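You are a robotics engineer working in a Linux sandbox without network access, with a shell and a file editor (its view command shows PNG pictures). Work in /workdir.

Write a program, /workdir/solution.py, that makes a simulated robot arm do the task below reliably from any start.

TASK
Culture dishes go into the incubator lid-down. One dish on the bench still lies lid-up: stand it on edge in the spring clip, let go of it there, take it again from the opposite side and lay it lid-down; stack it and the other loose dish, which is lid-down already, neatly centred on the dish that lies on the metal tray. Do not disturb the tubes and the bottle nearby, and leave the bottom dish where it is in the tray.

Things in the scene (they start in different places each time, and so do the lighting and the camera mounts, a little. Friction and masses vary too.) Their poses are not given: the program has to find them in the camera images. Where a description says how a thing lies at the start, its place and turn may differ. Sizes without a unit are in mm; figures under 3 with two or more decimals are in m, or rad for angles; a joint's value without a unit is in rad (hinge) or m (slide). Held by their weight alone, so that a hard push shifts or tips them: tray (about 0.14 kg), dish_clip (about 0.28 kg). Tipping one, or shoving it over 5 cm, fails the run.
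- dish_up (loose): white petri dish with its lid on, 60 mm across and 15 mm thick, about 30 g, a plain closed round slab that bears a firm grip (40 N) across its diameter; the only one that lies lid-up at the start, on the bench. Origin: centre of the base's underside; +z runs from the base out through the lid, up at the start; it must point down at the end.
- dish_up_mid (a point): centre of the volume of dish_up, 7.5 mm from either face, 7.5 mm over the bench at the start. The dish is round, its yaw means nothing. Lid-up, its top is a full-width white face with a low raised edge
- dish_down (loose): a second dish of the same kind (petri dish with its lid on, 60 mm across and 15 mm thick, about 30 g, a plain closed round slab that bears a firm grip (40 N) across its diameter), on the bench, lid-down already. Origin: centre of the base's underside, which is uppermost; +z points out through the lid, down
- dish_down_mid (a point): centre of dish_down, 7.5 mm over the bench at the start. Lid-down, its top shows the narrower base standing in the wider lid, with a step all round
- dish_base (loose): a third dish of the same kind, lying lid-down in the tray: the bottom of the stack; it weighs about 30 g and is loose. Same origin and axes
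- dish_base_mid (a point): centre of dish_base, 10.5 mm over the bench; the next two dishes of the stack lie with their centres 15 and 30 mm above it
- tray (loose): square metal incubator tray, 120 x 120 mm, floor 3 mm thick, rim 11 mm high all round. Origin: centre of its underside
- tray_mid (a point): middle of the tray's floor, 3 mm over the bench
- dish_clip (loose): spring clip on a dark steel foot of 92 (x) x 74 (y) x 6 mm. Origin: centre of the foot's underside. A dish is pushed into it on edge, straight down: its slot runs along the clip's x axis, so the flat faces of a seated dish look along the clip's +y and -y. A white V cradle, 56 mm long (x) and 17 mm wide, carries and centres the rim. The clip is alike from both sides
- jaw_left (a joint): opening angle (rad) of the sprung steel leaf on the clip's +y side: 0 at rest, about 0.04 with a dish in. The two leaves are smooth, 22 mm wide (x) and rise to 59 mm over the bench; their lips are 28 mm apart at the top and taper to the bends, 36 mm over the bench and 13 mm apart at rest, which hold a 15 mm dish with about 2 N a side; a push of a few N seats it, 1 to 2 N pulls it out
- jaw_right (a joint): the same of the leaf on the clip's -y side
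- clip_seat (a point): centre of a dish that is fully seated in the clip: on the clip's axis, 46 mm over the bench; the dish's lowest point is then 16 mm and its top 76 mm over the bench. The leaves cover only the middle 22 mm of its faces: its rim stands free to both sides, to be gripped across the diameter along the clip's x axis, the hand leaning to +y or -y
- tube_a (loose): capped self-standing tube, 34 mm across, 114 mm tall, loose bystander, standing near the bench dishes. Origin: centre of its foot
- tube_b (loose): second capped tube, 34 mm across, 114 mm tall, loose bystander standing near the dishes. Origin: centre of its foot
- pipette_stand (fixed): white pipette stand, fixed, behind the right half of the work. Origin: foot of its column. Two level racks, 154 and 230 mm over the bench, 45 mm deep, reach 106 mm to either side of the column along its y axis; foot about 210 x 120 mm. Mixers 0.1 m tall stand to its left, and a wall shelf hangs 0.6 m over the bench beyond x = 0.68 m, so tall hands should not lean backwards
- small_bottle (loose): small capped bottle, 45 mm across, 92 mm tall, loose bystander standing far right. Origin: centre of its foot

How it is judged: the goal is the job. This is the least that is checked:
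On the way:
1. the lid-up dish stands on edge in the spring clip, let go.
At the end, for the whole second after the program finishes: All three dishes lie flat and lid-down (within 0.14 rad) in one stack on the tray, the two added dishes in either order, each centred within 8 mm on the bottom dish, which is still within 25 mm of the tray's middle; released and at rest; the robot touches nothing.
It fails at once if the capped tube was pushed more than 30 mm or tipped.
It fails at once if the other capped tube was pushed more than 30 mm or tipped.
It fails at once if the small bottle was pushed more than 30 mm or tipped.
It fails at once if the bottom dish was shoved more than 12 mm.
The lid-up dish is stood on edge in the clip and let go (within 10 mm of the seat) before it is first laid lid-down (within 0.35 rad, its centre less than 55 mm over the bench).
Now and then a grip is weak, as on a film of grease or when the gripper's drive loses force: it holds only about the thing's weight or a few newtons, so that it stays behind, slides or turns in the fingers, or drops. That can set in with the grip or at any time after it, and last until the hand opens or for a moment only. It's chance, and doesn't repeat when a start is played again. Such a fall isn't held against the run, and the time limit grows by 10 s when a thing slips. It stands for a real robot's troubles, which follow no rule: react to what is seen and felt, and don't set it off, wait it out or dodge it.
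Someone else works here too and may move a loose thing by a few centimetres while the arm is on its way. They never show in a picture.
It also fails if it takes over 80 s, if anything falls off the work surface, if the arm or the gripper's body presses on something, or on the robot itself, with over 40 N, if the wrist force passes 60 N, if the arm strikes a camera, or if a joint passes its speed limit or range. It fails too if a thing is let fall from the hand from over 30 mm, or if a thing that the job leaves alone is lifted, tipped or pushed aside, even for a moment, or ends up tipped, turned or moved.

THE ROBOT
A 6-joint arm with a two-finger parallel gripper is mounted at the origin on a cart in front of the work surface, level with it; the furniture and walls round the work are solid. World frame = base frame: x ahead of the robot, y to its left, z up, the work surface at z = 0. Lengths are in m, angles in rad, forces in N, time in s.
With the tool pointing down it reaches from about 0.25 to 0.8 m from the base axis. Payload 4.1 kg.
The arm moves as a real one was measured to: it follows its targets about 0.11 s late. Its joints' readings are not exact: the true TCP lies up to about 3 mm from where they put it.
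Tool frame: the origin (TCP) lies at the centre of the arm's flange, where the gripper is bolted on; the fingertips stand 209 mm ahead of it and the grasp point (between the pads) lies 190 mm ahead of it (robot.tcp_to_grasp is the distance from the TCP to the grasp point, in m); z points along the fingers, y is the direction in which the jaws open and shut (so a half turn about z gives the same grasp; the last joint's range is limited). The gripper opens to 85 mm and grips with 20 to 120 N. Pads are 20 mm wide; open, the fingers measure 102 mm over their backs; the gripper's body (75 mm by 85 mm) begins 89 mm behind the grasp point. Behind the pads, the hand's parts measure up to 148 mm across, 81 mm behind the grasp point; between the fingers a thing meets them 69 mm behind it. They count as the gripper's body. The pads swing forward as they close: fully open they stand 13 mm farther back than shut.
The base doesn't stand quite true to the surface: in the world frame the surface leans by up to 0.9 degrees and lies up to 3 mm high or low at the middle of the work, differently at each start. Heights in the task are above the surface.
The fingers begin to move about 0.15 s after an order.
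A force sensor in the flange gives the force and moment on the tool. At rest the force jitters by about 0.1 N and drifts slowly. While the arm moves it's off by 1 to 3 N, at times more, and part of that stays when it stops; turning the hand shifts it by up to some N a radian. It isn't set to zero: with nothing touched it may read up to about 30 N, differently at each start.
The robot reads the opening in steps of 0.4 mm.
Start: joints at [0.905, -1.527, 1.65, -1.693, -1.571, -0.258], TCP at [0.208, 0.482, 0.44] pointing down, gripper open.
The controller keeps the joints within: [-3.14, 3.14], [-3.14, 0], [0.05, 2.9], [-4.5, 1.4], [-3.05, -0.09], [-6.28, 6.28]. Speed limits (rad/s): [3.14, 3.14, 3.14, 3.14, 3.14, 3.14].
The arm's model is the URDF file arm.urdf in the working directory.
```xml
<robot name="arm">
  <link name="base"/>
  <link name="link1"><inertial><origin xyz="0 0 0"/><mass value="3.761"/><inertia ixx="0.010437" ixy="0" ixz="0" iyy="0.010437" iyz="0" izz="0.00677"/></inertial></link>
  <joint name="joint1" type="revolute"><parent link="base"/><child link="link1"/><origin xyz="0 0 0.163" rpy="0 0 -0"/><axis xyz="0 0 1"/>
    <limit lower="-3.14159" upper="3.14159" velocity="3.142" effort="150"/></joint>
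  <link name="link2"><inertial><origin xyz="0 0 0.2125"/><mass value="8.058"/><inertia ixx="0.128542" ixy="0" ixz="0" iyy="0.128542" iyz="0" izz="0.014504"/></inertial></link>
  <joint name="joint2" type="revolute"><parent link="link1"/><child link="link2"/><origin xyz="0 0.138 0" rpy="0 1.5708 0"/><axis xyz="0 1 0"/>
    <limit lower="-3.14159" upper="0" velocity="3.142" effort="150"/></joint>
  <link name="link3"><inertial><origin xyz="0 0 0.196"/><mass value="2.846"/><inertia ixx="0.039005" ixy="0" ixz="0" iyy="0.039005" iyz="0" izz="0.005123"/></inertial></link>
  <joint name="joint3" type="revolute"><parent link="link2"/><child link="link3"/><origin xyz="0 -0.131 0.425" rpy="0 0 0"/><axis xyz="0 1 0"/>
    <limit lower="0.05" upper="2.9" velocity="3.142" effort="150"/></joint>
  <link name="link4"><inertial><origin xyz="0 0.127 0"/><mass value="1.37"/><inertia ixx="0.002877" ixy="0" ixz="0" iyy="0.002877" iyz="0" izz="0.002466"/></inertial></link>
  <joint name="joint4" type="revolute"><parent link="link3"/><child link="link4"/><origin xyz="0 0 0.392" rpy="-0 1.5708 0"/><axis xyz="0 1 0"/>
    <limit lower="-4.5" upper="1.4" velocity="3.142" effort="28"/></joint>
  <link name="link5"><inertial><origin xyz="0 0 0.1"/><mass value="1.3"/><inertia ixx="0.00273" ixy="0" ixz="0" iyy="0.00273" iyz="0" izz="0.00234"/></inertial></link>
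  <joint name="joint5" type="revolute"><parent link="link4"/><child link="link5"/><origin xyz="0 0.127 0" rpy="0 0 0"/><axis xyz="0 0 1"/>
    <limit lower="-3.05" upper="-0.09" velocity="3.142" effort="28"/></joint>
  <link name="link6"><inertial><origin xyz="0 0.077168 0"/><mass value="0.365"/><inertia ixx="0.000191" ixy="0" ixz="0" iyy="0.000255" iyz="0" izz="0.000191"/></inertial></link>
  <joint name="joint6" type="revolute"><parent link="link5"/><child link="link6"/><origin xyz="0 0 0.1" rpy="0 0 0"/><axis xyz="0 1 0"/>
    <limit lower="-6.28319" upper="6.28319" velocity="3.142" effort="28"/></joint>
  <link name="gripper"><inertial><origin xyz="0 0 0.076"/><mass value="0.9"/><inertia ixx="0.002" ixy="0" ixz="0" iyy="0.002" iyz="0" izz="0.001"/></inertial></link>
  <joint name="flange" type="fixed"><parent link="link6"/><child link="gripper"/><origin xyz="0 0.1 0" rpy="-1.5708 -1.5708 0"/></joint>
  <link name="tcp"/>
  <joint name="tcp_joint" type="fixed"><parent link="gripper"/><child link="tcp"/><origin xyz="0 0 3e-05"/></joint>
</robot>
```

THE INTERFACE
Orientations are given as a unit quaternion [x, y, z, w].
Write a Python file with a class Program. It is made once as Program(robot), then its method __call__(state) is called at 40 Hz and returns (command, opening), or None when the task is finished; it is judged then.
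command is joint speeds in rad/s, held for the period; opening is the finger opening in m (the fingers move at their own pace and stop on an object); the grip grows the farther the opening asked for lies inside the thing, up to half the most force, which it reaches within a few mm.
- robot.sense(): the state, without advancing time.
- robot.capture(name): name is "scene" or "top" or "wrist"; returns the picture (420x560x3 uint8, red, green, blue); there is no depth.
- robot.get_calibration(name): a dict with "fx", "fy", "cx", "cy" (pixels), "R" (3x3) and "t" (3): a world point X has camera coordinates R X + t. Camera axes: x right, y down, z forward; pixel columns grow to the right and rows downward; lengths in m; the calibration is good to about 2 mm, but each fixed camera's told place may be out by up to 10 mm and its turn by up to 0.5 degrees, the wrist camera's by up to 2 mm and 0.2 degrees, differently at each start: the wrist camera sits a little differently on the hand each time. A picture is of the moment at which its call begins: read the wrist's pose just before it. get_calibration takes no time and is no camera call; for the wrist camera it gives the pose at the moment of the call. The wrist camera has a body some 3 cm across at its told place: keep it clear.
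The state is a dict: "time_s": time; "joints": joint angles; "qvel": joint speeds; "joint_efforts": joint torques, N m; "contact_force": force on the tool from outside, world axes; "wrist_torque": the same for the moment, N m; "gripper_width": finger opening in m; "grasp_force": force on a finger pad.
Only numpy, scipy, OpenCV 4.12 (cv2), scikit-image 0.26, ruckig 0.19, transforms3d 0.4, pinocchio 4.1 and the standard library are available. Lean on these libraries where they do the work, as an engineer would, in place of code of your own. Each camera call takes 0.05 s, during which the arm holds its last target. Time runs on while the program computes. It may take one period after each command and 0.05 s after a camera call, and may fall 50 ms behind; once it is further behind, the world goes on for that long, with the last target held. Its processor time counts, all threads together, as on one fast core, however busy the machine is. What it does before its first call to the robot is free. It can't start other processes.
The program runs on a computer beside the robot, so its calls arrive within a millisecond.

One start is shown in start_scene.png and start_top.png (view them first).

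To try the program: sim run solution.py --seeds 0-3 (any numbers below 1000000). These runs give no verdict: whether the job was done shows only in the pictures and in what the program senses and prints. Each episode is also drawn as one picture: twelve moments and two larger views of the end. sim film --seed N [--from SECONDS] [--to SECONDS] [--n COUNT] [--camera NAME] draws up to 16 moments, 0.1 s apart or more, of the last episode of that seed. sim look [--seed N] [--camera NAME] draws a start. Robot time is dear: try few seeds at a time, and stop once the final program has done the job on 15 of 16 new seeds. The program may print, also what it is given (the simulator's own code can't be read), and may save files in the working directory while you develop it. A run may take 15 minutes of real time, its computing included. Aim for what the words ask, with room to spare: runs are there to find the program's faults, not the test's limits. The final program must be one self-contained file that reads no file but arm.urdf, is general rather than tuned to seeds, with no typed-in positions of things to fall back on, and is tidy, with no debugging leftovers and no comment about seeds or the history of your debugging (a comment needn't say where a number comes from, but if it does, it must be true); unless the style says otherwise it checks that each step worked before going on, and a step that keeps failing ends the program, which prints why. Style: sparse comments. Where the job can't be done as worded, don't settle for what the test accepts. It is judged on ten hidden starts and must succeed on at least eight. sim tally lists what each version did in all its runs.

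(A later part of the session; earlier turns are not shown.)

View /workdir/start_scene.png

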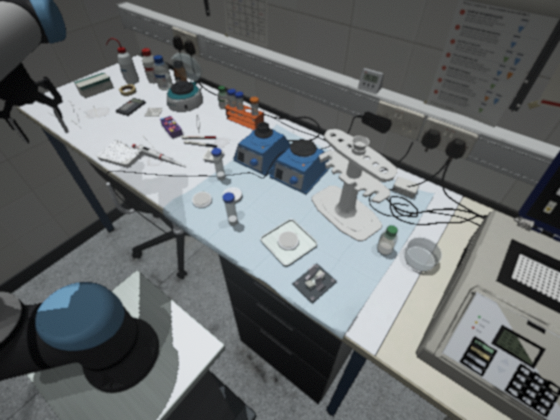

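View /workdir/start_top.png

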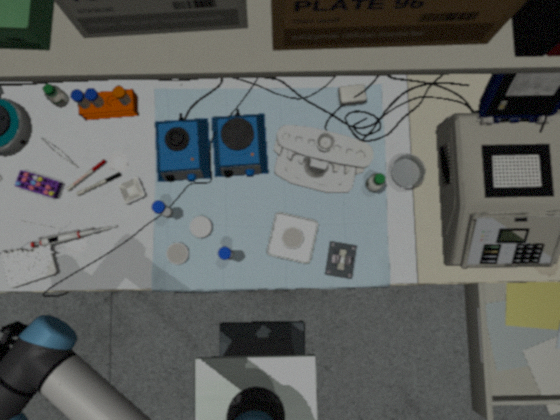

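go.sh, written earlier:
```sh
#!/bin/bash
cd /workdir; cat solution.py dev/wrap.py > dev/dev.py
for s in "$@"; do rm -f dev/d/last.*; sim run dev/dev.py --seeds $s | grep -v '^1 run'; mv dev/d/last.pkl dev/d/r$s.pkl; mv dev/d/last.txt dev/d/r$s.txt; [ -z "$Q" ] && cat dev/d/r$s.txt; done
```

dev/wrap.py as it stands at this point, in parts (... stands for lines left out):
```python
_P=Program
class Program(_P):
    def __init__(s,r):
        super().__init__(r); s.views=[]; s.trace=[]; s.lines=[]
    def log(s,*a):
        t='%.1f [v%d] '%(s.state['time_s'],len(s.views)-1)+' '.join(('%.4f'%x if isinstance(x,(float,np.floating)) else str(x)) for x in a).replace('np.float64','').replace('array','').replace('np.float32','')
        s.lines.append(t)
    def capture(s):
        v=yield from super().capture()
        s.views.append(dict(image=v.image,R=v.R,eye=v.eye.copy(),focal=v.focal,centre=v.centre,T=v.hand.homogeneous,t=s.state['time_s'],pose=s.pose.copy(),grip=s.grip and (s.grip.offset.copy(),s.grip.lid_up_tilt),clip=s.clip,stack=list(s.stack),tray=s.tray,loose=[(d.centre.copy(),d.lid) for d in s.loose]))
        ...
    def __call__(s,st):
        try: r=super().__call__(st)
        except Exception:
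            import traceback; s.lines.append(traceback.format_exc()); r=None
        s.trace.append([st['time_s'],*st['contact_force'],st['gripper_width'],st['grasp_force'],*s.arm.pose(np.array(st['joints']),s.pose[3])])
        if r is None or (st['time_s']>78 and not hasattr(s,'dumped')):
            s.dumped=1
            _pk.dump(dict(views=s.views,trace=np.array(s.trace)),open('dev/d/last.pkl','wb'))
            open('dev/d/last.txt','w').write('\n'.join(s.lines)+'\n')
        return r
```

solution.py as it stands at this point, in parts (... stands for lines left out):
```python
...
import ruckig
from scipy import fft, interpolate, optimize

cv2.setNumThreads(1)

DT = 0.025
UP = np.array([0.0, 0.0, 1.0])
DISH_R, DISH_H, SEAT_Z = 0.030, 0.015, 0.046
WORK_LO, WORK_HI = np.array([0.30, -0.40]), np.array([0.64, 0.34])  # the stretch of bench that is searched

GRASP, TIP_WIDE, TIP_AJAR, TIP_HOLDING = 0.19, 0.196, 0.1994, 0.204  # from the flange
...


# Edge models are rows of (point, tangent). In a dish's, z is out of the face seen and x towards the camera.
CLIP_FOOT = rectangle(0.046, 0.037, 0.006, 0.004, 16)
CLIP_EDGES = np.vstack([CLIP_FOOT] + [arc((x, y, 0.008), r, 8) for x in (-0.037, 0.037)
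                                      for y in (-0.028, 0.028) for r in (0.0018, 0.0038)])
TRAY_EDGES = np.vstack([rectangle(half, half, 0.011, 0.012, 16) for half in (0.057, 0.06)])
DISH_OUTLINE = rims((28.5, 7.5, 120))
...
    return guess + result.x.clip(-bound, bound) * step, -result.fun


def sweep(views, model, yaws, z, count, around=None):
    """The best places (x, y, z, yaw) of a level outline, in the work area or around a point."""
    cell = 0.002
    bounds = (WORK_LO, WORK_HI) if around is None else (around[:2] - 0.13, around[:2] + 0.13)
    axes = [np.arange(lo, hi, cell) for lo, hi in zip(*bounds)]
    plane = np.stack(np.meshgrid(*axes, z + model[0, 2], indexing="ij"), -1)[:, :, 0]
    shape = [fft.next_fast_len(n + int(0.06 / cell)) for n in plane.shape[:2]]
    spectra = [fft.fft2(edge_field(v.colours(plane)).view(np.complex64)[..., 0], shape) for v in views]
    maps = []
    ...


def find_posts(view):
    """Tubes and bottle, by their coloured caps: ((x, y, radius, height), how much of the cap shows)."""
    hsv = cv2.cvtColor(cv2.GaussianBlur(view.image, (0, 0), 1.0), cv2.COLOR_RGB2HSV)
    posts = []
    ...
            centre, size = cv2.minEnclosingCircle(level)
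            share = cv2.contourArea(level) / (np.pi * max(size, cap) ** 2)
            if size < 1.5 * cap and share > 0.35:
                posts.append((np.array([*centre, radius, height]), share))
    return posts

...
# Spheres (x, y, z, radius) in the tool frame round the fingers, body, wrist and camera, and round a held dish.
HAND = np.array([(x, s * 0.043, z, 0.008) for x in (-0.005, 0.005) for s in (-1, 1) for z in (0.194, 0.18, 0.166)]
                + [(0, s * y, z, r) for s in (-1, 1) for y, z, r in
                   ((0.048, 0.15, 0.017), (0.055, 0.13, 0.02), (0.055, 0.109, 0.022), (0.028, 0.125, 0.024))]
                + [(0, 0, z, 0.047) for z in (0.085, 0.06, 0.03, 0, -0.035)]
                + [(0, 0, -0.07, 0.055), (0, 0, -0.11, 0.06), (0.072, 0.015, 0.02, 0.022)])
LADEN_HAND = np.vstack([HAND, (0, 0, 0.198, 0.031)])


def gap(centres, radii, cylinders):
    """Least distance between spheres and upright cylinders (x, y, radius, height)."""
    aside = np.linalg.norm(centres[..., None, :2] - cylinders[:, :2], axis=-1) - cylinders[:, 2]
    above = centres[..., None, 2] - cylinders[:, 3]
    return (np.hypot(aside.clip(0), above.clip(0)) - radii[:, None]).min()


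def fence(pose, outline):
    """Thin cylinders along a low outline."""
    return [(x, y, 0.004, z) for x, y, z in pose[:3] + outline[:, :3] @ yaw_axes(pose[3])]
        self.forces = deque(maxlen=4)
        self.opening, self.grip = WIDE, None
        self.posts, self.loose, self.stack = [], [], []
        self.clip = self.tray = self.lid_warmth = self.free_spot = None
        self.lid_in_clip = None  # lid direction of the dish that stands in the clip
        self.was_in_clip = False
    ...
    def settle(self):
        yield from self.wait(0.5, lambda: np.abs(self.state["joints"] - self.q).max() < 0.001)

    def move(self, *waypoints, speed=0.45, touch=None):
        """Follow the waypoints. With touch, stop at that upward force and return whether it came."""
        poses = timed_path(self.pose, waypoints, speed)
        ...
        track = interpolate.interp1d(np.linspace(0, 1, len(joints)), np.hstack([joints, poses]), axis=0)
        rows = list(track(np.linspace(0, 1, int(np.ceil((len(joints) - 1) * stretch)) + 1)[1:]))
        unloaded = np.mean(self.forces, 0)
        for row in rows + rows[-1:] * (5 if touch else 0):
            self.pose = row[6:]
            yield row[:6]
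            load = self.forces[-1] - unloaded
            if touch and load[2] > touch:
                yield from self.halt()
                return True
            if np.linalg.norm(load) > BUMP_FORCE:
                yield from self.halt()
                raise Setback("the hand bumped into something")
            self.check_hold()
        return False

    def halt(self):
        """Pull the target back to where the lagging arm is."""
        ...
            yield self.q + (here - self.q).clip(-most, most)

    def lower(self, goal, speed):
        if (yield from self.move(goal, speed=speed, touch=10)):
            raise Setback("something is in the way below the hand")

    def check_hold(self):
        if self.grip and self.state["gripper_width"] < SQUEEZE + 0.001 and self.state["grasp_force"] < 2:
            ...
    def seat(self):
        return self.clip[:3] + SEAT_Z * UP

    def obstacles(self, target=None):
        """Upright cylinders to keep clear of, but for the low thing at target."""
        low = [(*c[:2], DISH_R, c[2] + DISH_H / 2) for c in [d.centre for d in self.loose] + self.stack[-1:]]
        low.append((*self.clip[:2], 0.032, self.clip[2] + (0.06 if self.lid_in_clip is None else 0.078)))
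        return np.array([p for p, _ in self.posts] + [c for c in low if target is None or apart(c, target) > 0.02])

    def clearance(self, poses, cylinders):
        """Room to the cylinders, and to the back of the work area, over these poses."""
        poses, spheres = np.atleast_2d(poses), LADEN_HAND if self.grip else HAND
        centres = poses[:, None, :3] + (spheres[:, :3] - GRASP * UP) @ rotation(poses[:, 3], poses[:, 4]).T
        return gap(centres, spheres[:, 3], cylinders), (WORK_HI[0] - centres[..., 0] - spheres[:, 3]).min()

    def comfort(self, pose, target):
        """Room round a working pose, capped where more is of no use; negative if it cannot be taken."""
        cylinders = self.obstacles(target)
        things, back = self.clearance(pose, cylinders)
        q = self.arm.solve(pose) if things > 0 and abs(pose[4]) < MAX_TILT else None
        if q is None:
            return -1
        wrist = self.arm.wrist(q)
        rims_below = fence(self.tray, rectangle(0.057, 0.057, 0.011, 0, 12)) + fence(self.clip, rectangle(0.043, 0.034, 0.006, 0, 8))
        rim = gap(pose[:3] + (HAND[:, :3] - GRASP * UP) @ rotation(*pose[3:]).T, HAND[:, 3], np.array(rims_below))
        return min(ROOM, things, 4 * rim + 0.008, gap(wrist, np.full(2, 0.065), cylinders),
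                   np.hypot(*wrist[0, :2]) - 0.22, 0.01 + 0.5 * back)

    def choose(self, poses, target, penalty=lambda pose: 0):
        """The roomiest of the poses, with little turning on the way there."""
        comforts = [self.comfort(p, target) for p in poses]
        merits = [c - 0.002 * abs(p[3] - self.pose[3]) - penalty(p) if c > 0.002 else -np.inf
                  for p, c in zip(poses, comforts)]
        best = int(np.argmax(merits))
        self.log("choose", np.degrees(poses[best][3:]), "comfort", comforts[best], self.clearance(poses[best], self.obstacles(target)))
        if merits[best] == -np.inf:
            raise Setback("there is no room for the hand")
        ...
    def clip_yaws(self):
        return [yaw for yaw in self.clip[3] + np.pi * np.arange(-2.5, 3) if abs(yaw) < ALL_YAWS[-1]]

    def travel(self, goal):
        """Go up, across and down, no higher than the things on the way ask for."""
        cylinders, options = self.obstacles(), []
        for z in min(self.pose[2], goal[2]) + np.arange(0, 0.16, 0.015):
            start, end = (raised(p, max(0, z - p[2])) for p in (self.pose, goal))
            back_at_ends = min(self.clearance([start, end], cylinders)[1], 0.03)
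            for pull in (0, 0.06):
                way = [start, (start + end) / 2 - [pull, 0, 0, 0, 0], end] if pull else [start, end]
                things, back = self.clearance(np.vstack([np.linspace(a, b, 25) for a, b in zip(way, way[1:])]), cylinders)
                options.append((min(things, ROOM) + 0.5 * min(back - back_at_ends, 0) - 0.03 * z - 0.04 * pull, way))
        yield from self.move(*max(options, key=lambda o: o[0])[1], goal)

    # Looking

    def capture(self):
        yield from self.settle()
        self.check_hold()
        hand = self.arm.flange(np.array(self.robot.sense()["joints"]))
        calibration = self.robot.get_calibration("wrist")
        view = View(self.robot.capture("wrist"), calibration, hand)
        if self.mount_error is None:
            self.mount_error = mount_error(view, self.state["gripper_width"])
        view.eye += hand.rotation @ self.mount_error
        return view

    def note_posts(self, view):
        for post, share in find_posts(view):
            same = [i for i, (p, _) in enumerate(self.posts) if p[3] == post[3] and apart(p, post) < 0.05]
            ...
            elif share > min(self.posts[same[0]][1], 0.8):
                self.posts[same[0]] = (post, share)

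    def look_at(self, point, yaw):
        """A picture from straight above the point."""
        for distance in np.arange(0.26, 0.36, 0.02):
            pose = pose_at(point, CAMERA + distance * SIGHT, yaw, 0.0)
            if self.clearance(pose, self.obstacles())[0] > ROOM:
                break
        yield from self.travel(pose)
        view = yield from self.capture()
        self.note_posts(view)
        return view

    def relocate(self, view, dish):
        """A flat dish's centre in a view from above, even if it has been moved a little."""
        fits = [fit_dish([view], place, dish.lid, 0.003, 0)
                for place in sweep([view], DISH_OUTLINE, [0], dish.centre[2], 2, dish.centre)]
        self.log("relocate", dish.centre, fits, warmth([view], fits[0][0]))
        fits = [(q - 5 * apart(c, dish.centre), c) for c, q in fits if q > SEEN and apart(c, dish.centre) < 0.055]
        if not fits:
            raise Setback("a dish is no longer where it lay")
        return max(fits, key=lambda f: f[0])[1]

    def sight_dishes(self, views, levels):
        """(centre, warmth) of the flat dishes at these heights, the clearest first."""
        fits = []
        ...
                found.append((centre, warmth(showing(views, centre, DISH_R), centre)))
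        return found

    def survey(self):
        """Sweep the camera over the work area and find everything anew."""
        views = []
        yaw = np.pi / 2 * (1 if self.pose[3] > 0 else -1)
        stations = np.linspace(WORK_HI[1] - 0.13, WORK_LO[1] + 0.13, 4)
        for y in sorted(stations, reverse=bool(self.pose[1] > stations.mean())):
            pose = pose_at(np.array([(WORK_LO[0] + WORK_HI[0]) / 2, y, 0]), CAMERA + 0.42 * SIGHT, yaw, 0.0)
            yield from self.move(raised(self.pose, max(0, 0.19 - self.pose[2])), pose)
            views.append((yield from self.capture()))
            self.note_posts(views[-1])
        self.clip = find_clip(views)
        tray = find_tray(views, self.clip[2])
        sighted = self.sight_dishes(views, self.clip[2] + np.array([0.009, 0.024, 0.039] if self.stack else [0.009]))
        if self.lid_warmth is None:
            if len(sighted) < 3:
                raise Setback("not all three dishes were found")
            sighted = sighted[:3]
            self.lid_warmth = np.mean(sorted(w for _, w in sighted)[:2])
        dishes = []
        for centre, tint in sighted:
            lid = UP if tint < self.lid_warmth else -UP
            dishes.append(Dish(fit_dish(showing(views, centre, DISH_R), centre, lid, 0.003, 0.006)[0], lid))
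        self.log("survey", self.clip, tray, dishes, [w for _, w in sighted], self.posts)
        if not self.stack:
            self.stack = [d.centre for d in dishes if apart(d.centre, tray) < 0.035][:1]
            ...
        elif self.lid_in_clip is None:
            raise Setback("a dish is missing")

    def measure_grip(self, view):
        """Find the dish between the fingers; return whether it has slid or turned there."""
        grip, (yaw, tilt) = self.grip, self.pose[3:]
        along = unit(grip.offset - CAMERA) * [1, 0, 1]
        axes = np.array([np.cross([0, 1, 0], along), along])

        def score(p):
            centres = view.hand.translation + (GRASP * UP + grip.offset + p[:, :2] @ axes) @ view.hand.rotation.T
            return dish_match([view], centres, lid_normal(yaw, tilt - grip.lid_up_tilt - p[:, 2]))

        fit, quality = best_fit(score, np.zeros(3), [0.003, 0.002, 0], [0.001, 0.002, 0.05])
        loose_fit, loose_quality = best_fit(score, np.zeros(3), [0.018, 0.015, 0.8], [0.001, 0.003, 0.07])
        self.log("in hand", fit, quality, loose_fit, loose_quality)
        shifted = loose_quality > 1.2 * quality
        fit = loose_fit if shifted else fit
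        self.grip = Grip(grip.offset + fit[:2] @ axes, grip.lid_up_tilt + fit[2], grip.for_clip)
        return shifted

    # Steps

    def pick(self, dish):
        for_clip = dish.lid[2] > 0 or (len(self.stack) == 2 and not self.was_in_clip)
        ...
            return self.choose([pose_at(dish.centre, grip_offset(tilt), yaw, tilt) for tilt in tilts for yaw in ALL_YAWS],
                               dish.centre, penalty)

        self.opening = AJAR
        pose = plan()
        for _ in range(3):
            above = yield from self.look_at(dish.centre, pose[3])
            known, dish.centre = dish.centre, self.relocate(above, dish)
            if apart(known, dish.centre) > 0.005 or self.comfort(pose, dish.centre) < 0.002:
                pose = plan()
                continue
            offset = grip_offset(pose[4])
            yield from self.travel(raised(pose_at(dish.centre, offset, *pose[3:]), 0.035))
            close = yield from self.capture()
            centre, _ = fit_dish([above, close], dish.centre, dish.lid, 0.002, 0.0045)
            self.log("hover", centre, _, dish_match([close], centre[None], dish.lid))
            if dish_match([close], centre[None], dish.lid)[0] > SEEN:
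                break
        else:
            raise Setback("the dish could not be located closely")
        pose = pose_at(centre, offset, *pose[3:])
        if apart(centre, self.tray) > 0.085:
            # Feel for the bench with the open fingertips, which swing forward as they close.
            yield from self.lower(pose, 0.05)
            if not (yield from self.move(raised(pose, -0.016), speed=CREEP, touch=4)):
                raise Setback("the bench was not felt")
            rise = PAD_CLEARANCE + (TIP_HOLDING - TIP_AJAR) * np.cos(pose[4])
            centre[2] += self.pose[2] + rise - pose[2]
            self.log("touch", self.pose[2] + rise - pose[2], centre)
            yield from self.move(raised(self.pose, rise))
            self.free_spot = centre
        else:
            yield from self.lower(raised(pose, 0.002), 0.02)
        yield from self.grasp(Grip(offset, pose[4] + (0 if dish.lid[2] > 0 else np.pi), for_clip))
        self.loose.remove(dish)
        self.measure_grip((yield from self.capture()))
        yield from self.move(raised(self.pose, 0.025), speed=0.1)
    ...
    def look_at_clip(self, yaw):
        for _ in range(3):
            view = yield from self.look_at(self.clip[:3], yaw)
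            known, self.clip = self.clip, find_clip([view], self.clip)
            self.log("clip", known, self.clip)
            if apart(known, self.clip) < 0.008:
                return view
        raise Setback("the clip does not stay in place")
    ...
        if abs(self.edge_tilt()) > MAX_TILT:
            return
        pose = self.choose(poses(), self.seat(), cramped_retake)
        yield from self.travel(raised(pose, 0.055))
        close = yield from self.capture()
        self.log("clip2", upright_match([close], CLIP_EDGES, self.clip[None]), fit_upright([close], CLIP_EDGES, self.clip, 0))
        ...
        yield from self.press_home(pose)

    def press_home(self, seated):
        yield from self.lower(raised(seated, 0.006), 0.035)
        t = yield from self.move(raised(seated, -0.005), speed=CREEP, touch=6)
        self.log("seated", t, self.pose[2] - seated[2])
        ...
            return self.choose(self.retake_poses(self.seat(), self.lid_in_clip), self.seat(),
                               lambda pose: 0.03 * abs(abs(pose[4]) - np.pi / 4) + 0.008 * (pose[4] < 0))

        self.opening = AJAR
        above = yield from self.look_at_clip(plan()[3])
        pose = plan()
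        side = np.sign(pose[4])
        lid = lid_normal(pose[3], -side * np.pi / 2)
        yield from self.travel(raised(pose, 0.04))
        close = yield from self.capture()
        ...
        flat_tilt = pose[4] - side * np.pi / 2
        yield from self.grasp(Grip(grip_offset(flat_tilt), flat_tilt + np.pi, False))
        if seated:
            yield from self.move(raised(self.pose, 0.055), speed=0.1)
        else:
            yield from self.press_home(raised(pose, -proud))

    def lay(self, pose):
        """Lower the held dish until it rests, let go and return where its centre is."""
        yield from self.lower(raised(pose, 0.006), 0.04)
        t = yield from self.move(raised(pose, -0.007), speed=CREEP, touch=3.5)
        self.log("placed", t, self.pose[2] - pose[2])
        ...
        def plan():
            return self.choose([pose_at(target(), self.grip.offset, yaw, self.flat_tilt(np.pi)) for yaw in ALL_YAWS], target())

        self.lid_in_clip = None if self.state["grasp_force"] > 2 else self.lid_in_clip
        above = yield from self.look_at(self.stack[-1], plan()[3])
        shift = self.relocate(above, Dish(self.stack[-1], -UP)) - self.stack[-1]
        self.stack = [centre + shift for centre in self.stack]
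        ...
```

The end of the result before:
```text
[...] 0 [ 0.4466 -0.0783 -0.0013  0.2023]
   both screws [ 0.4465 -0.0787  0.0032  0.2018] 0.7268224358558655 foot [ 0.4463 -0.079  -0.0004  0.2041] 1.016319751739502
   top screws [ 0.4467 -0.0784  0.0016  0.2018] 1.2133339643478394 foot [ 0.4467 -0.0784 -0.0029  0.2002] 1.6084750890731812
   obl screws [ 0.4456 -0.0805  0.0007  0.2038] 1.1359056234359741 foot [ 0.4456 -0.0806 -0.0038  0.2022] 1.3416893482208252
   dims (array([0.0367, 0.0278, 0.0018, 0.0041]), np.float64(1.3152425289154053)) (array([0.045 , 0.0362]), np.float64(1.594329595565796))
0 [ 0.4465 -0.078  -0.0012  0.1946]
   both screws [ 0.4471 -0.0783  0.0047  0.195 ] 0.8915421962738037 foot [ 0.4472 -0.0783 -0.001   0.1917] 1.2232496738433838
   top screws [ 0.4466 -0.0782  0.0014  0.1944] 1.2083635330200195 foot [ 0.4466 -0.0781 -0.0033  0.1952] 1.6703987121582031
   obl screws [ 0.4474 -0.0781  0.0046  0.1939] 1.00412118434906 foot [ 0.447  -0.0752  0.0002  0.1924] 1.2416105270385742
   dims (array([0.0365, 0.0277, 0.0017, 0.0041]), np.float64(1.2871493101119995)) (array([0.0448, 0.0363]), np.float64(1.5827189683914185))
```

```bash
cd /workdir; cat > dev/ed.py <<'E'
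import re
s=open('solution.py').read()
def rep(a,b):
    global s
    assert s.count(a)==1,(s.count(a),a); s=s.replace(a,b)
def fn(name,new,indent='    '):
    """replace a whole def"""
    global s
    m=re.search(r'^%sdef %s\(.*?(?=^%s\S|^\S|\Z)'%(indent,name,indent),s,re.S|re.M) if indent else re.search(r'^def %s\(.*?(?=^\S|\Z)'%name,s,re.S|re.M)
    assert m,name
    s=s[:m.start()]+(new.strip('\n')+('\n\n' if indent else '\n\n\n') if new else '')+s[m.end():]
def save(): open('solution.py','w').write(s.rstrip('\n')+'\n')
E
cat > dev/e1.py <<'E'
exec(open('dev/ed.py').read())
rep("np.array([0.64, 0.34])","np.array([0.63, 0.34])")
rep("rectangle(0.046, 0.037, 0.006, 0.004, 16)","rectangle(0.0458, 0.0368, 0.003, 0.004, 16)")
rep("""[arc((x, y, 0.008), r, 8) for x in (-0.037, 0.037)
                                      for y in (-0.028, 0.028) for r in (0.0018, 0.0038)])""","""[arc((x, y, 0.01), r, 8) for x in (-0.0367, 0.0367)
                                      for y in (-0.0278, 0.0278) for r in (0.0018, 0.004)])
STAND_FOOT = np.vstack([segment((x0, s * y0, 0.004), (x1, s * y1, 0.004), 20) for s in (-1, 1) for x0, y0, x1, y1 in
                        ((-0.064, 0, -0.064, 0.05), (-0.064, 0.05, -0.05, 0.101), (-0.04, 0.109, 0.02, 0.109))])""")
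rep("""def sweep(views, model, yaws, z, count, around=None):
    \"\"\"The best places (x, y, z, yaw) of a level outline, in the work area or around a point.\"\"\"
    cell = 0.002
    bounds = (WORK_LO, WORK_HI) if around is None else (around[:2] - 0.13, around[:2] + 0.13)
""","""def around(point):
    return point[:2] - 0.13, point[:2] + 0.13


def sweep(views, model, yaws, z, count, bounds=(WORK_LO - 0.03, WORK_HI + 0.03)):
    \"\"\"The best places (x, y, z, yaw) of a level outline.\"\"\"
    cell = 0.002
""")
rep("int(0.06 / cell))","int(np.abs(model[:, :2]).max() / cell))")
fn("find_clip",'''
def find_upright(views, name, outline, model, yaws, z=0.0, **where):
    size = np.abs(outline[:, :2]).max()
    fits = [fit_upright(showing(views, guess, size), model, guess)
            for guess in sweep(views, outline, np.radians(yaws), z, 2, **where)]
    pose, quality = max(fits, key=lambda f: f[1])
    LOG(name, pose, [q for _, q in fits])
    if quality < SEEN:
        raise Setback(f"the {name} was not found")
    return pose


def find_clip(views, z=0.0, **where):
    return find_upright(views, "clip", CLIP_FOOT, CLIP_EDGES, np.arange(-90, 90, 5), z, **where)
''','')
fn("find_tray",'''
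def find_tray(views):
    return find_upright(views, "tray", TRAY_EDGES, TRAY_EDGES, np.arange(-45, 45, 3))


def find_stand(views):
    return find_upright(views, "pipette stand", STAND_FOOT, STAND_FOOT, np.arange(-46, 46, 2),
                        bounds=(WORK_LO + [0.15, 0], WORK_HI + [0.15, 0]))
''','')
rep("cv2.setNumThreads(1)\n","cv2.setNumThreads(1)\nLOG = lambda *a: None\n")
rep("((x, y, radius, height), how","(cylinder, how")
rep("np.array([*centre, radius, height])","np.array([*centre, radius, height, 0])")
rep("(0.055, 0.13, 0.02), (0.055, 0.109, 0.022)","(0.053, 0.13, 0.02), (0.055, 0.109, 0.02)")
fn("gap",'''
def gap(centres, radii, cylinders):
    """Least distance between spheres and upright cylinders (x, y, radius, top, bottom)."""
    x, y, z = (centres[..., None, i] for i in range(3))
    aside = np.hypot(x - cylinders[:, 0], y - cylinders[:, 1]) - cylinders[:, 2]
    beyond = np.maximum(z - cylinders[:, 3], cylinders[:, 4] - z)
    return (np.hypot(aside.clip(0), beyond.clip(0)) - radii[:, None]).min()
''','')
fn("fence",'''
def fence(pose, outline, radius, bottom=0.0):
    """Cylinders along an outline of something at pose."""
    return [(x, y, radius, z, bottom) for x, y, z in pose[:3] + outline[:, :3] @ yaw_axes(pose[3])]


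def stand_cylinders(stand):
    racks = fence(stand, segment((0, -0.095, 0.245), (0, 0.095, 0.245), 11), 0.024, stand[2] + 0.142)
    foot = fence(stand, segment((0, -0.055, 0.02), (0, 0.055, 0.02), 3), 0.062)
    return racks + foot + [(*stand[:2], 0.033, stand[2] + 0.29, 0)]


class Bench:
    """The work surface's slightly leaning plane, from heights seen and felt."""

    def __init__(self):
        self.rows = [[1 / 0.003, 0, 0, 0], [0, 1 / 0.008, 0, 0], [0, 0, 1 / 0.008, 0]]

    @staticmethod
    def terms(point):
        return np.append(1, point[:2] - (WORK_LO + WORK_HI) / 2)

    def add(self, point, z, sigma):
        self.rows.append(np.append(self.terms(point), z) / sigma)

    def under(self, point, height=0.0):
        """The point at a height over the bench."""
        rows = np.array(self.rows)
        return np.array([*point[:2], height + self.terms(point) @ np.linalg.lstsq(rows[:, :3], rows[:, 3])[0]])
''','')
rep("""        self.clip = self.tray = self.lid_warmth""","""        self.bench = Bench()
        self.clip = self.tray = self.stand = self.lid_warmth""")
rep("""        for row in rows + rows[-1:] * (5 if touch else 0):
""","""        for i, row in enumerate(rows + rows[-1:] * (5 if touch else 0)):
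""")
rep("""                yield from self.halt()
                raise Setback("the hand bumped""","""                yield from self.halt()
                earlier = rows[min(max(i - 12, 0), len(rows) - 1)]
                yield from np.linspace(self.q, earlier[:6], 24)
                self.pose = earlier[6:]
                yield from self.wait(0.3)
                raise Setback("the hand bumped""")
rep("""touch=10)):
            raise""","""touch=10)):
            yield from self.move(raised(self.pose, 0.015), speed=0.05, watch=False)
            raise""")
rep("speed=0.45, touch=None):","speed=0.45, touch=None, watch=True):")
rep("if np.linalg.norm(load) > BUMP_FORCE:","if watch and np.linalg.norm(load) > BUMP_FORCE:")
fn("obstacles",'''
    def obstacles(self, target=None):
        """Upright cylinders to keep clear of, but for the low thing at target."""
        low = [(*c[:2], DISH_R, c[2] + DISH_H / 2, 0) for c in [d.centre for d in self.loose] + self.stack[-1:]]
        low.append((*self.clip[:2], 0.032, self.clip[2] + (0.06 if self.lid_in_clip is None else 0.078), 0))
        return np.array([post for post, _ in self.posts] + stand_cylinders(self.stand)
                        + [c for c in low if target is None or apart(c, target) > 0.02])
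''')
fn("clearance",'''
    def clearance(self, poses, cylinders):
        """Least room round the hand over these poses; the gear behind the work area counts as a wall."""
        poses, spheres = np.atleast_2d(poses), LADEN_HAND if self.grip else HAND
        centres = poses[:, None, :3] + (spheres[:, :3] - GRASP * UP) @ rotation(poses[:, 3], poses[:, 4]).T
        behind = np.hypot((WORK_HI[0] - centres[..., 0]).clip(0), (centres[..., 2] - 0.105).clip(0))
        return min(gap(centres, spheres[:, 3], cylinders), (behind - spheres[:, 3]).min())
''')
fn("comfort",'''
    def comfort(self, pose, target):
        """Room at and above a working pose, capped where more is of no use; negative if it cannot be taken."""
        cylinders = self.obstacles(target)
        room = self.clearance([raised(pose, dz) for dz in (0, 0.025, 0.05)], cylinders)
        q = self.arm.solve(pose) if room > 0 and abs(pose[4]) < MAX_TILT else None
        if q is None:
            return -1
        wrist = self.arm.wrist(q)
        hand = pose[:3] + (HAND[:, :3] - GRASP * UP) @ rotation(*pose[3:]).T
        ledges = fence(self.tray, TRAY_RIM, 0.004) + fence(self.clip, CLIP_RIM, 0.004)
        return min(ROOM, room, gap(wrist, np.full(2, 0.065), cylinders), np.hypot(*wrist[0, :2]) - 0.22,
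                   4 * gap(hand, HAND[:, 3], np.array(ledges)) + 0.008)
''')
rep("LADEN_HAND = np.vstack([HAND, (0, 0, 0.198, 0.031)])\n","""LADEN_HAND = np.vstack([HAND, (0, 0, 0.198, 0.031)])
TRAY_RIM, CLIP_RIM = rectangle(0.057, 0.057, 0.011, 0, 12), rectangle(0.042, 0.033, 0.01, 0, 8)
""")
rep("if c > 0.002 else","if c > 0 else")
rep(""", comforts[best], self.clearance(poses[best], self.obstacles(target)))""",", comforts[best])")
fn("travel",'''
    def travel(self, goal):
        """Go up, across and down, no higher than the things on the way ask for, swinging out to the front if need be."""
        if self.stand is None:
            return (yield from self.move(goal))
        cylinders, options = self.obstacles(), []
        enough = min(ROOM, self.clearance([raised(p, dz) for p in (self.pose, goal) for dz in (0, 0.01)], cylinders) - 0.001)
        for lift, (bow, step) in itertools.product(np.arange(0, 0.18, 0.02), ((0, 0), (0.06, 0), (0, 0.04), (0, 0.1))):
            z = min(self.pose[2], goal[2]) + lift
            start, end = (raised(p, max(0, z - p[2])) - [step, 0, 0, 0, 0] for p in (self.pose, goal))
            way = [start, (start + end) / 2 - [bow, 0, 0, 0, 0], end] if bow else [start, end]
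            options.append((lift + 1.5 * bow + 2 * step, way))
        best = (-np.inf, None)
        for detour, way in sorted(options, key=lambda o: o[0]):
            if ROOM - 0.03 * detour < best[0]:
                break
            across = self.clearance(np.vstack([np.linspace(a, b, 20) for a, b in zip(way, way[1:])]), cylinders)
            ends = self.clearance(np.vstack([np.linspace(self.pose, way[0], 6), np.linspace(way[-1], goal, 6)]), cylinders)
            merit = min(across, ends + ROOM - enough, ROOM) - 0.03 * detour
            if merit > best[0]:
                best = (merit, way, min(across, ends), detour)
        self.log("travel", best[2:])
        if best[2] < min(0, enough):
            raise Setback("there is no free way for the hand")
        yield from self.move(*best[1], goal)
''')
fn("look_at",'''
    def look_at(self, point, yaw):
        """A picture from above the point, from as close and as straight as there is room for."""
        cylinders, options = self.obstacles(), []
        for distance, aside in itertools.product(np.arange(0.26, 0.37, 0.02), (0, -0.03, 0.03, -0.06, 0.06, -0.09, 0.09)):
            pose = pose_at(point, CAMERA + distance * SIGHT + [0, aside, 0], yaw, 0.0)
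            options.append((min(self.clearance(pose, cylinders), ROOM) - 0.05 * distance - 0.1 * abs(aside), pose))
        yield from self.travel(max(options, key=lambda o: o[0])[1])
        view = yield from self.capture()
        self.note_posts(view)
        return view
''')
rep("dish.centre[2], 2, dish.centre)]","dish.centre[2], 2, around(dish.centre))]")
rep("""        self.log("relocate", dish.centre, fits, warmth([view], fits[0][0]))
""","""        self.log("relocate", dish.centre, fits[0], fits[1][1], warmth([view], fits[0][0]))
""")
fn("sight_dishes",'''
    def sight_dishes(self, views):
        """(centre, warmth) of the dishes that lie on the bench or in the tray, the clearest first."""
        fits = []
        for place in sweep(views, DISH_OUTLINE, [0], DISH_H / 2, 6):
            if all(apart(place, p) > 0.04 for p in [post for post, _ in self.posts] + self.stack):
                seen = showing(views, place, DISH_R)
                guess = self.bench.under(place, DISH_H / 2 + (0.003 if apart(place, self.tray) < 0.04 else 0))
                centre, quality = max((fit_dish(seen, guess, lid, 0.005, 0.003) for lid in (UP, -UP)), key=lambda f: f[1])
                fits.append((quality, np.append(centre[:2], guess[2]), warmth(seen, centre)))
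        self.log("sighted", fits)
        return [(centre, tint) for quality, centre, tint in sorted(fits, key=lambda f: -f[0]) if quality > SEEN]

    def identify(self, views, centre, tint):
        lid = UP if tint < self.lid_warmth else -UP
        return Dish(fit_dish(showing(views, centre, DISH_R), centre, lid, 0.004, 0)[0], lid)

    def first_inventory(self, views):
        """Of three dishes the whitest is the lid-up one, and the one in the tray the stack's bottom."""
        sighted = self.sight_dishes(views)[:3]
        if len(sighted) < 3 or min(apart(centre, self.tray) for centre, _ in sighted) > 0.04:
            raise Setback("the three dishes were not all found")
        self.lid_warmth = np.mean(sorted(tint for _, tint in sighted)[:2])
        base, *self.loose = sorted((self.identify(views, *s) for s in sighted), key=lambda d: apart(d.centre, self.tray))
        self.stack = [base.centre]
        for dish, height in [(base, 0.0105)] + [(d, DISH_H / 2) for d in self.loose if d.lid[2] < 0]:
            seen, _ = fit_dish(showing(views, dish.centre, DISH_R), dish.centre, -UP, 0.002, 0.006)
            self.log("dish z", seen[2] - height)
            self.bench.add(seen, seen[2] - height, 0.003)

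    def later_inventory(self, views):
        missing = 3 - len(self.stack) - bool(self.grip)
        self.loose = [self.identify(views, *s) for s in self.sight_dishes(views)[:missing]]
        if len(self.loose) == missing:
            self.lid_in_clip = None
            return
        top, seen = self.stack[-1], showing(views, self.stack[-1], 0.05)
        bare = fit_dish(seen, top, -UP, 0.004, 0)[1]
        centre, quality = max((fit_dish(seen, top + DISH_H * UP, lid, 0.03, 0) for lid in (UP, -UP)), key=lambda f: f[1])
        self.log("on stack?", bare, centre, quality)
        if quality > max(bare, SEEN):
            self.loose.append(self.identify(views, centre, warmth(seen, centre)))
            self.lid_in_clip = None
        elif self.lid_in_clip is None:
            raise Setback("a dish is missing")
''')
fn("survey",'''
    def survey(self):
        """Sweep the camera over the work area and find everything anew."""
        views = []
        yaw = np.pi / 2 * (1 if self.pose[3] > 0 else -1)
        stations = np.linspace(WORK_HI[1] - 0.14, WORK_LO[1] + 0.14, 4)
        for y in sorted(stations, reverse=bool(self.pose[1] > stations.mean())):
            spot = np.array([(WORK_LO[0] + WORK_HI[0]) / 2, y, 0])
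            yield from self.travel(pose_at(spot, CAMERA + 0.42 * SIGHT, yaw, 0.0))
            views.append((yield from self.capture()))
            self.note_posts(views[-1])
        self.clip, tray = find_clip(views), find_tray(views)
        if self.stack and apart(tray, self.tray) > 0.006:
            self.stack = [centre + [*(tray - self.tray)[:2], 0] for centre in self.stack]
        self.tray = tray
        if self.stack:
            self.later_inventory(views)
        else:
            self.stand = find_stand(views)
            self.bench.add(self.clip, self.clip[2], 0.0015)
            self.first_inventory(views)
        self.log("survey", self.stack, self.loose, self.lid_warmth, [p[:2] for p, _ in self.posts])
''')
fn("measure_grip",'''
    def measure_grip(self, view):
        """Find the dish between the fingers; return whether it has slid or turned there."""
        grip, (yaw, tilt) = self.grip, self.pose[3:]
        along = unit(grip.offset - CAMERA) * [1, 0, 1]
        axes = np.array([np.cross([0, 1, 0], along), along])

        def score(p):
            centres = view.hand.translation + (GRASP * UP + grip.offset + p[:, :2] @ axes) @ view.hand.rotation.T
            match = dish_match([view], centres, lid_normal(yaw, tilt - grip.lid_up_tilt - p[:, 2]))
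            return match - 8 * np.abs(p[:, 1]) - 0.2 * np.abs(p[:, 2])

        fit, quality = best_fit(score, np.zeros(3), [0.003, 0, 0], [0.001, 0.002, 0.05])
        slid_fit, slid_quality = best_fit(score, np.zeros(3), [0.018, 0.015, 1.5], [0.001, 0.003, 0.075])
        self.log("in hand", fit[0], quality, slid_fit, slid_quality)
        slid = slid_quality > quality + 0.15
        fit = slid_fit if slid else fit
        self.grip = Grip(grip.offset + fit[:2] @ axes, grip.lid_up_tilt + fit[2], grip.for_clip)
        return slid
''')
rep("""        self.opening = AJAR
        pose = plan()
        for _ in range(3):""","""        self.opening = AJAR
        on_bench = apart(dish.centre, self.tray) > 0.085
        if on_bench:
            dish.centre = self.bench.under(dish.centre, DISH_H / 2)
        pose = plan()
        for _ in range(3):""")
rep("""            centre, _ = fit_dish([above, close], dish.centre, dish.lid, 0.002, 0.0045)
            self.log("hover", centre, _, dish_match([close], centre[None], dish.lid))
            if dish_match([close], centre[None], dish.lid)[0] > SEEN:
                break
""","""            centre, quality = fit_dish([close], dish.centre, dish.lid, 0.003, 0.003)
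            self.log("hover", centre - dish.centre, quality)
            if quality > SEEN:
                break
""")
rep("""        pose = pose_at(centre, offset, *pose[3:])
        if apart(centre, self.tray) > 0.085:""","""        pose = pose_at(dish.centre, offset, *pose[3:])
        if on_bench:""")
rep("yield from self.lower(pose, 0.05)","yield from self.lower(pose, 0.035)")
rep("""            centre[2] += self.pose[2] + rise - pose[2]
            self.log("touch", self.pose[2] + rise - pose[2], centre)
""","""            self.bench.add(dish.centre, dish.centre[2] - DISH_H / 2 + self.pose[2] + rise - pose[2], 0.0007)
            self.log("touch", self.pose[2] + rise - pose[2], dish.centre)
            self.free_spot = self.bench.under(dish.centre, DISH_H / 2)
""")
rep("""            self.free_spot = centre
""","")
rep("""            if apart(known, dish.centre) > 0.005 or self.comfort(pose, dish.centre) < 0.002:
""","""            if apart(known, dish.centre) > 0.005 or self.comfort(pose, dish.centre) < 0:
""")
rep("find_clip([view], self.clip)","find_clip([view], self.clip[2], bounds=around(self.clip))")
rep("""            self.log("clip", known, self.clip)
""","")
rep("self.travel(raised(pose, 0.055))","self.travel(raised(pose, 0.052))")
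rep("self.lower(raised(seated, 0.006), 0.035)","self.lower(raised(seated, 0.007), 0.035)")
rep("self.move(raised(self.pose, 0.055), speed=0.1)","self.move(raised(self.pose, 0.05), speed=0.1)")
rep("""        self.lid_in_clip = None if self.state["grasp_force"] > 2 else self.lid_in_clip
""","""        if len(self.stack) == 1:
            self.stack = [self.bench.under(self.stack[0], 0.0105)]
""")
rep("""            yield from self.move(raised(self.pose, 0.05), speed=0.1)
""","""            yield from self.move(raised(self.pose, 0.05), speed=0.1)
            self.lid_in_clip = None
""")
rep("yield from self.lower(raised(pose, 0.006), 0.04)","yield from self.lower(raised(pose, 0.006), 0.035)")
save()
E
python dev/e1.py && python - <<'E'
s=open('/workdir/dev/wrap.py').read()
s=s.replace("s.lines=[]","s.lines=[]; globals()['LOG']=s.log")
s=s.replace("        s.lines.append(t)\n","        s.lines.append(t); open('dev/d/last.txt','a').write(t+'\\n')\n        if a[0]=='SETBACK': s.dump()\n    def dump(s):\n        _pk.dump(dict(views=s.views,trace=np.array(s.trace)),open('dev/d/last.pkl','wb'))\n")
s=s.replace("s.lines.append(traceback.format_exc())","s.log(traceback.format_exc())")
s=s.replace("""            _pk.dump(dict(views=s.views,trace=np.array(s.trace)),open('dev/d/last.pkl','wb'))
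            open('dev/d/last.txt','w').write('\\n'.join(s.lines)+'\\n')
""","            s.dump()\n")
open('/workdir/dev/wrap.py','w').write(s)
E
dev/go.sh 5 | cut -c1-420
```

```text
seed 5: ran (48.98 s, 2.68 s of it while the program computed)
  peaks (forces smoothed over 0.04 s; joint_speed as a share of its limit): {'wrist_N': 14.67, 'joint_speed': 0.75}
  printed:
    35.6 s: there is no room for the hand
    40.1 s: there is no room for the hand
    43.5 s: there is no room for the hand
    47.2 s: there is no room for the hand
    Giving up: there is no room for the hand, again and again.
seed 5 drawn, picture: /workdir/pics/film_21_5.png
4.6 [v3] clip [ 0.5252 -0.2894 -0.0048 -0.2275] [(1.4773736000061035), (0.34910306334495544)]
4.6 [v3] tray [ 0.4822 -0.0731 -0.0081 -0.1379] [(0.7884393334388733), (0.342515230178833)]
4.6 [v3] pipette stand [ 0.6562 -0.1689 -0.0064 -0.2622] [(1.203934907913208), (0.7405909299850464)]
4.6 [v3] sighted [((1.1066796779632568), ([ 0.4913, -0.0766,  0.0075]), (0.02247191)), ((1.1589956283569336), ([0.437 , 0.1875, 0.0059]), (0.022875817)), ((0.9697549939155579), ([0.5281, 0.1562, 0.0056]), (-0.00867052)), ((0.6385064721107483), ([ 0.6537, -0.1658,  0.0038]), (0.019417476))]
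4.6 [v3] dish z -0.0050
4.6 [v3] dish z -0.0018
4.6 [v3] survey [([ 0.4913, -0.0764,  0.0075])] [Dish(centre=([0.5271, 0.1563, 0.0056]), lid=([0., 0., 1.])), Dish(centre=([0.4373, 0.187 , 0.0059]), lid=([-0., -0., -1.]))] 0.0069 [([0.3805, 0.0942]), ([0.5036, 0.2245]), ([ 0.627 , -0.2792])]
4.6 [v3] choose [70.  0.] comfort 0.0115
4.6 [v3] travel ((0.032037162084029645), (0.06))
7.5 [v4] relocate [0.4373 0.187  0.0053] (([0.4376, 0.1874, 0.0053]), (1.108146071434021)) 0.8076 0.0235
7.5 [v4] travel ((0.019257512745478073), (0.04))
8.7 [v5] hover [ 0.001  -0.      0.0034] 1.2966
10.7 [v5] touch 0.0030 [0.4376 0.1874 0.0053]
11.4 [v5] grasp 0.0575 27.8497
11.4 [v6] in hand 0.0004 1.2511 [ 0.0004  0.0004 -0.0008] 1.2589
12.0 [v6] choose [70.  0.] comfort 0.0250
12.0 [v6] travel ((0.01922768038373416), (0.12))
14.4 [v7] relocate [ 0.4913 -0.0764  0.0083] (([ 0.4911, -0.0774,  0.0083]), (1.247617483139038)) 0.3431 0.0225
14.4 [v7] in hand 0.0001 1.1576 [ 0.0001  0.0008 -0.0124] 1.1616
14.4 [v7] choose [70.  0.] comfort 0.0250
14.4 [v7] travel ((0.0026796839850435766), (0.04))
15.6 [v8] tray2 [0.9981] [0.7602] (([ 0.4842, -0.0801, -0.0079, -0.1371]), (0.9298099875450134)) [ 0.4843 -0.0773 -0.0086 -0.1352]
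15.6 [v8] in hand -0.0000 1.1027 [ 0.      0.001  -0.0214] 1.1263
17.5 [v8] placed True -0.0004
18.3 [v8] travel ((0.02267553834926554), (0.02))
19.3 [v9] relocate [ 0.4911 -0.0774  0.023 ] (([ 0.4904, -0.0773,  0.023 ]), (1.2731765508651733)) 0.1450 0.0233
19.3 [v9] after [-0.0008  0.     -0.0004]
19.3 [v9] choose [-100.   45.] comfort 0.0250
19.3 [v9] travel ((0.030626739569364368), (0.0))
21.6 [v10] relocate [0.5271 0.1563 0.0075] (([0.5303, 0.1544, 0.0075]), (1.101346731185913)) 0.2771 -0.0082
21.6 [v10] travel ((0.02521123962778283), (0.08))
23.2 [v11] hover [ 0.0002 -0.003   0.0031] 0.9803
25.4 [v11] touch 0.0003 [0.5303 0.1544 0.0075]
26.1 [v11] grasp 0.0571 26.2763
26.1 [v12] in hand 0.0002 0.8904 [-0.0003  0.0008 -0.0213] 0.9944
26.7 [v12] choose [ 76.9632 -45.    ] comfort 0.0250
26.7 [v12] travel ((0.024451400831306272), (0.21))
30.6 [v13] clip [ 0.5251 -0.2906 -0.0052 -0.2264] [(1.5201528072357178), (0.3033914864063263)]
30.6 [v13] in hand -0.0001 0.8670 [0.0003 0.0007 0.0127] 0.9251
30.6 [v13] choose [ 77.0258 -45.    ] comfort 0.0250
30.6 [v13] travel ((0.005550182418628313), (0.02))
32.1 [v14] clip2 [0.2423] (([ 0.5268, -0.2905, -0.0052, -0.2315]), (0.6083517670631409))
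32.1 [v14] in hand 0.0001 0.8107 [0.0003 0.0009 0.0149] 0.8726
34.8 [v14] seated True 0.0021
35.6 [v14] choose [-102.9742  -45.    ] comfort -1
35.6 [v14] SETBACK there is no room for the hand
35.6 [v14] travel ((0.013864492093230325), (0.02))
37.0 [v15] travel ((0.10285344655677008), (0.0))
38.0 [v16] travel ((0.10360616521372853), (0.0))
39.0 [v17] travel ((0.12343550399716077), (0.0))
40.1 [v18] clip [ 0.525  -0.2899 -0.0047 -0.2237] [(1.4888875484466553), (0.2549523115158081)]
40.1 [v18] tray [ 0.485  -0.0762 -0.0081 -0.1329] [(0.9983482360839844), (0.5518903136253357)]
40.1 [v18] sighted [((0.6177074313163757), ([ 0.6537, -0.1655,  0.0044]), (0.018869605)), ((0.33871471881866455), ([0.3516, 0.0568, 0.0069]), (-0.06735932))]
40.1 [v18] survey [([ 0.4911, -0.0774,  0.0083]), ([ 0.4904, -0.0773,  0.023 ])] [Dish(centre=([ 0.6559, -0.1666,  0.0044]), lid=([-0., -0., -1.]))] 0.0069 [([0.3805, 0.0943]), ([0.5037, 0.2246]), ([ 0.6278, -0.2804])]
40.1 [v18] choose [-270.   45.] comfort -1
40.1 [v18] SETBACK there is no room for the hand
40.1 [v18] travel ((0.12972873520406616), (0.0))
40.1 [v19] travel ((0.12343550399716077), (0.0))
41.5 [v20] travel ((0.10360616521372853), (0.0))
42.5 [v21] travel ((0.10285344655677008), (0.0))
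43.5 [v22] clip [ 0.525  -0.29   -0.0049 -0.2238] [(1.488342046737671), (0.25004279613494873)]
43.5 [v22] tray [ 0.4849 -0.0763 -0.0081 -0.1369] [(1.0164012908935547), (0.5571212768554688)]
43.5 [v22] sighted [((0.6246122121810913), ([ 0.6532, -0.1657,  0.0044]), (0.018691588)), ((0.21514864265918732), ([0.355 , 0.0565, 0.0069]), (-0.061857313))]
43.5 [v22] survey [([ 0.4911, -0.0774,  0.0083]), ([ 0.4904, -0.0773,  0.023 ])] [Dish(centre=([ 0.6577, -0.1676,  0.0044]), lid=([-0., -0., -1.]))] 0.0069 [([0.3805, 0.0942]), ([0.5037, 0.2246]), ([ 0.6278, -0.2804])]
43.5 [v22] choose [-270.   45.] comfort -1
43.5 [v22] SETBACK there is no room for the hand
43.5 [v22] travel ((0.11072854066900521), (0.0))
43.5 [v23] travel ((0.10285344655677008), (0.0))
45.1 [v24] travel ((0.10360616521372853), (0.0))
46.2 [v25] travel ((0.12342964791036298), (0.0))
47.2 [v26] clip [ 0.5249 -0.29   -0.0043 -0.224 ] [(1.4870316982269287), (0.24290697276592255)]
47.2 [v26] tray [ 0.485  -0.0762 -0.0081 -0.1343] [(1.001206636428833), (0.5543566942214966)]
47.2 [v26] sighted [((0.6146105527877808), ([ 0.653 , -0.1657,  0.0044]), (0.01904762)), ((0.3194127678871155), ([0.3513, 0.0566, 0.0069]), (-0.06349207))]
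47.2 [v26] survey [([ 0.4911, -0.0774,  0.0083]), ([ 0.4904, -0.0773,  0.023 ])] [Dish(centre=([ 0.6567, -0.165 ,  0.0044]), lid=([-0., -0., -1.]))] 0.0069 [([0.3806, 0.0944]), ([0.5037, 0.2246]), ([ 0.6278, -0.2804])]
47.2 [v26] choose [-270.   45.] comfort -1
47.2 [v26] SETBACK there is no room for the hand
```

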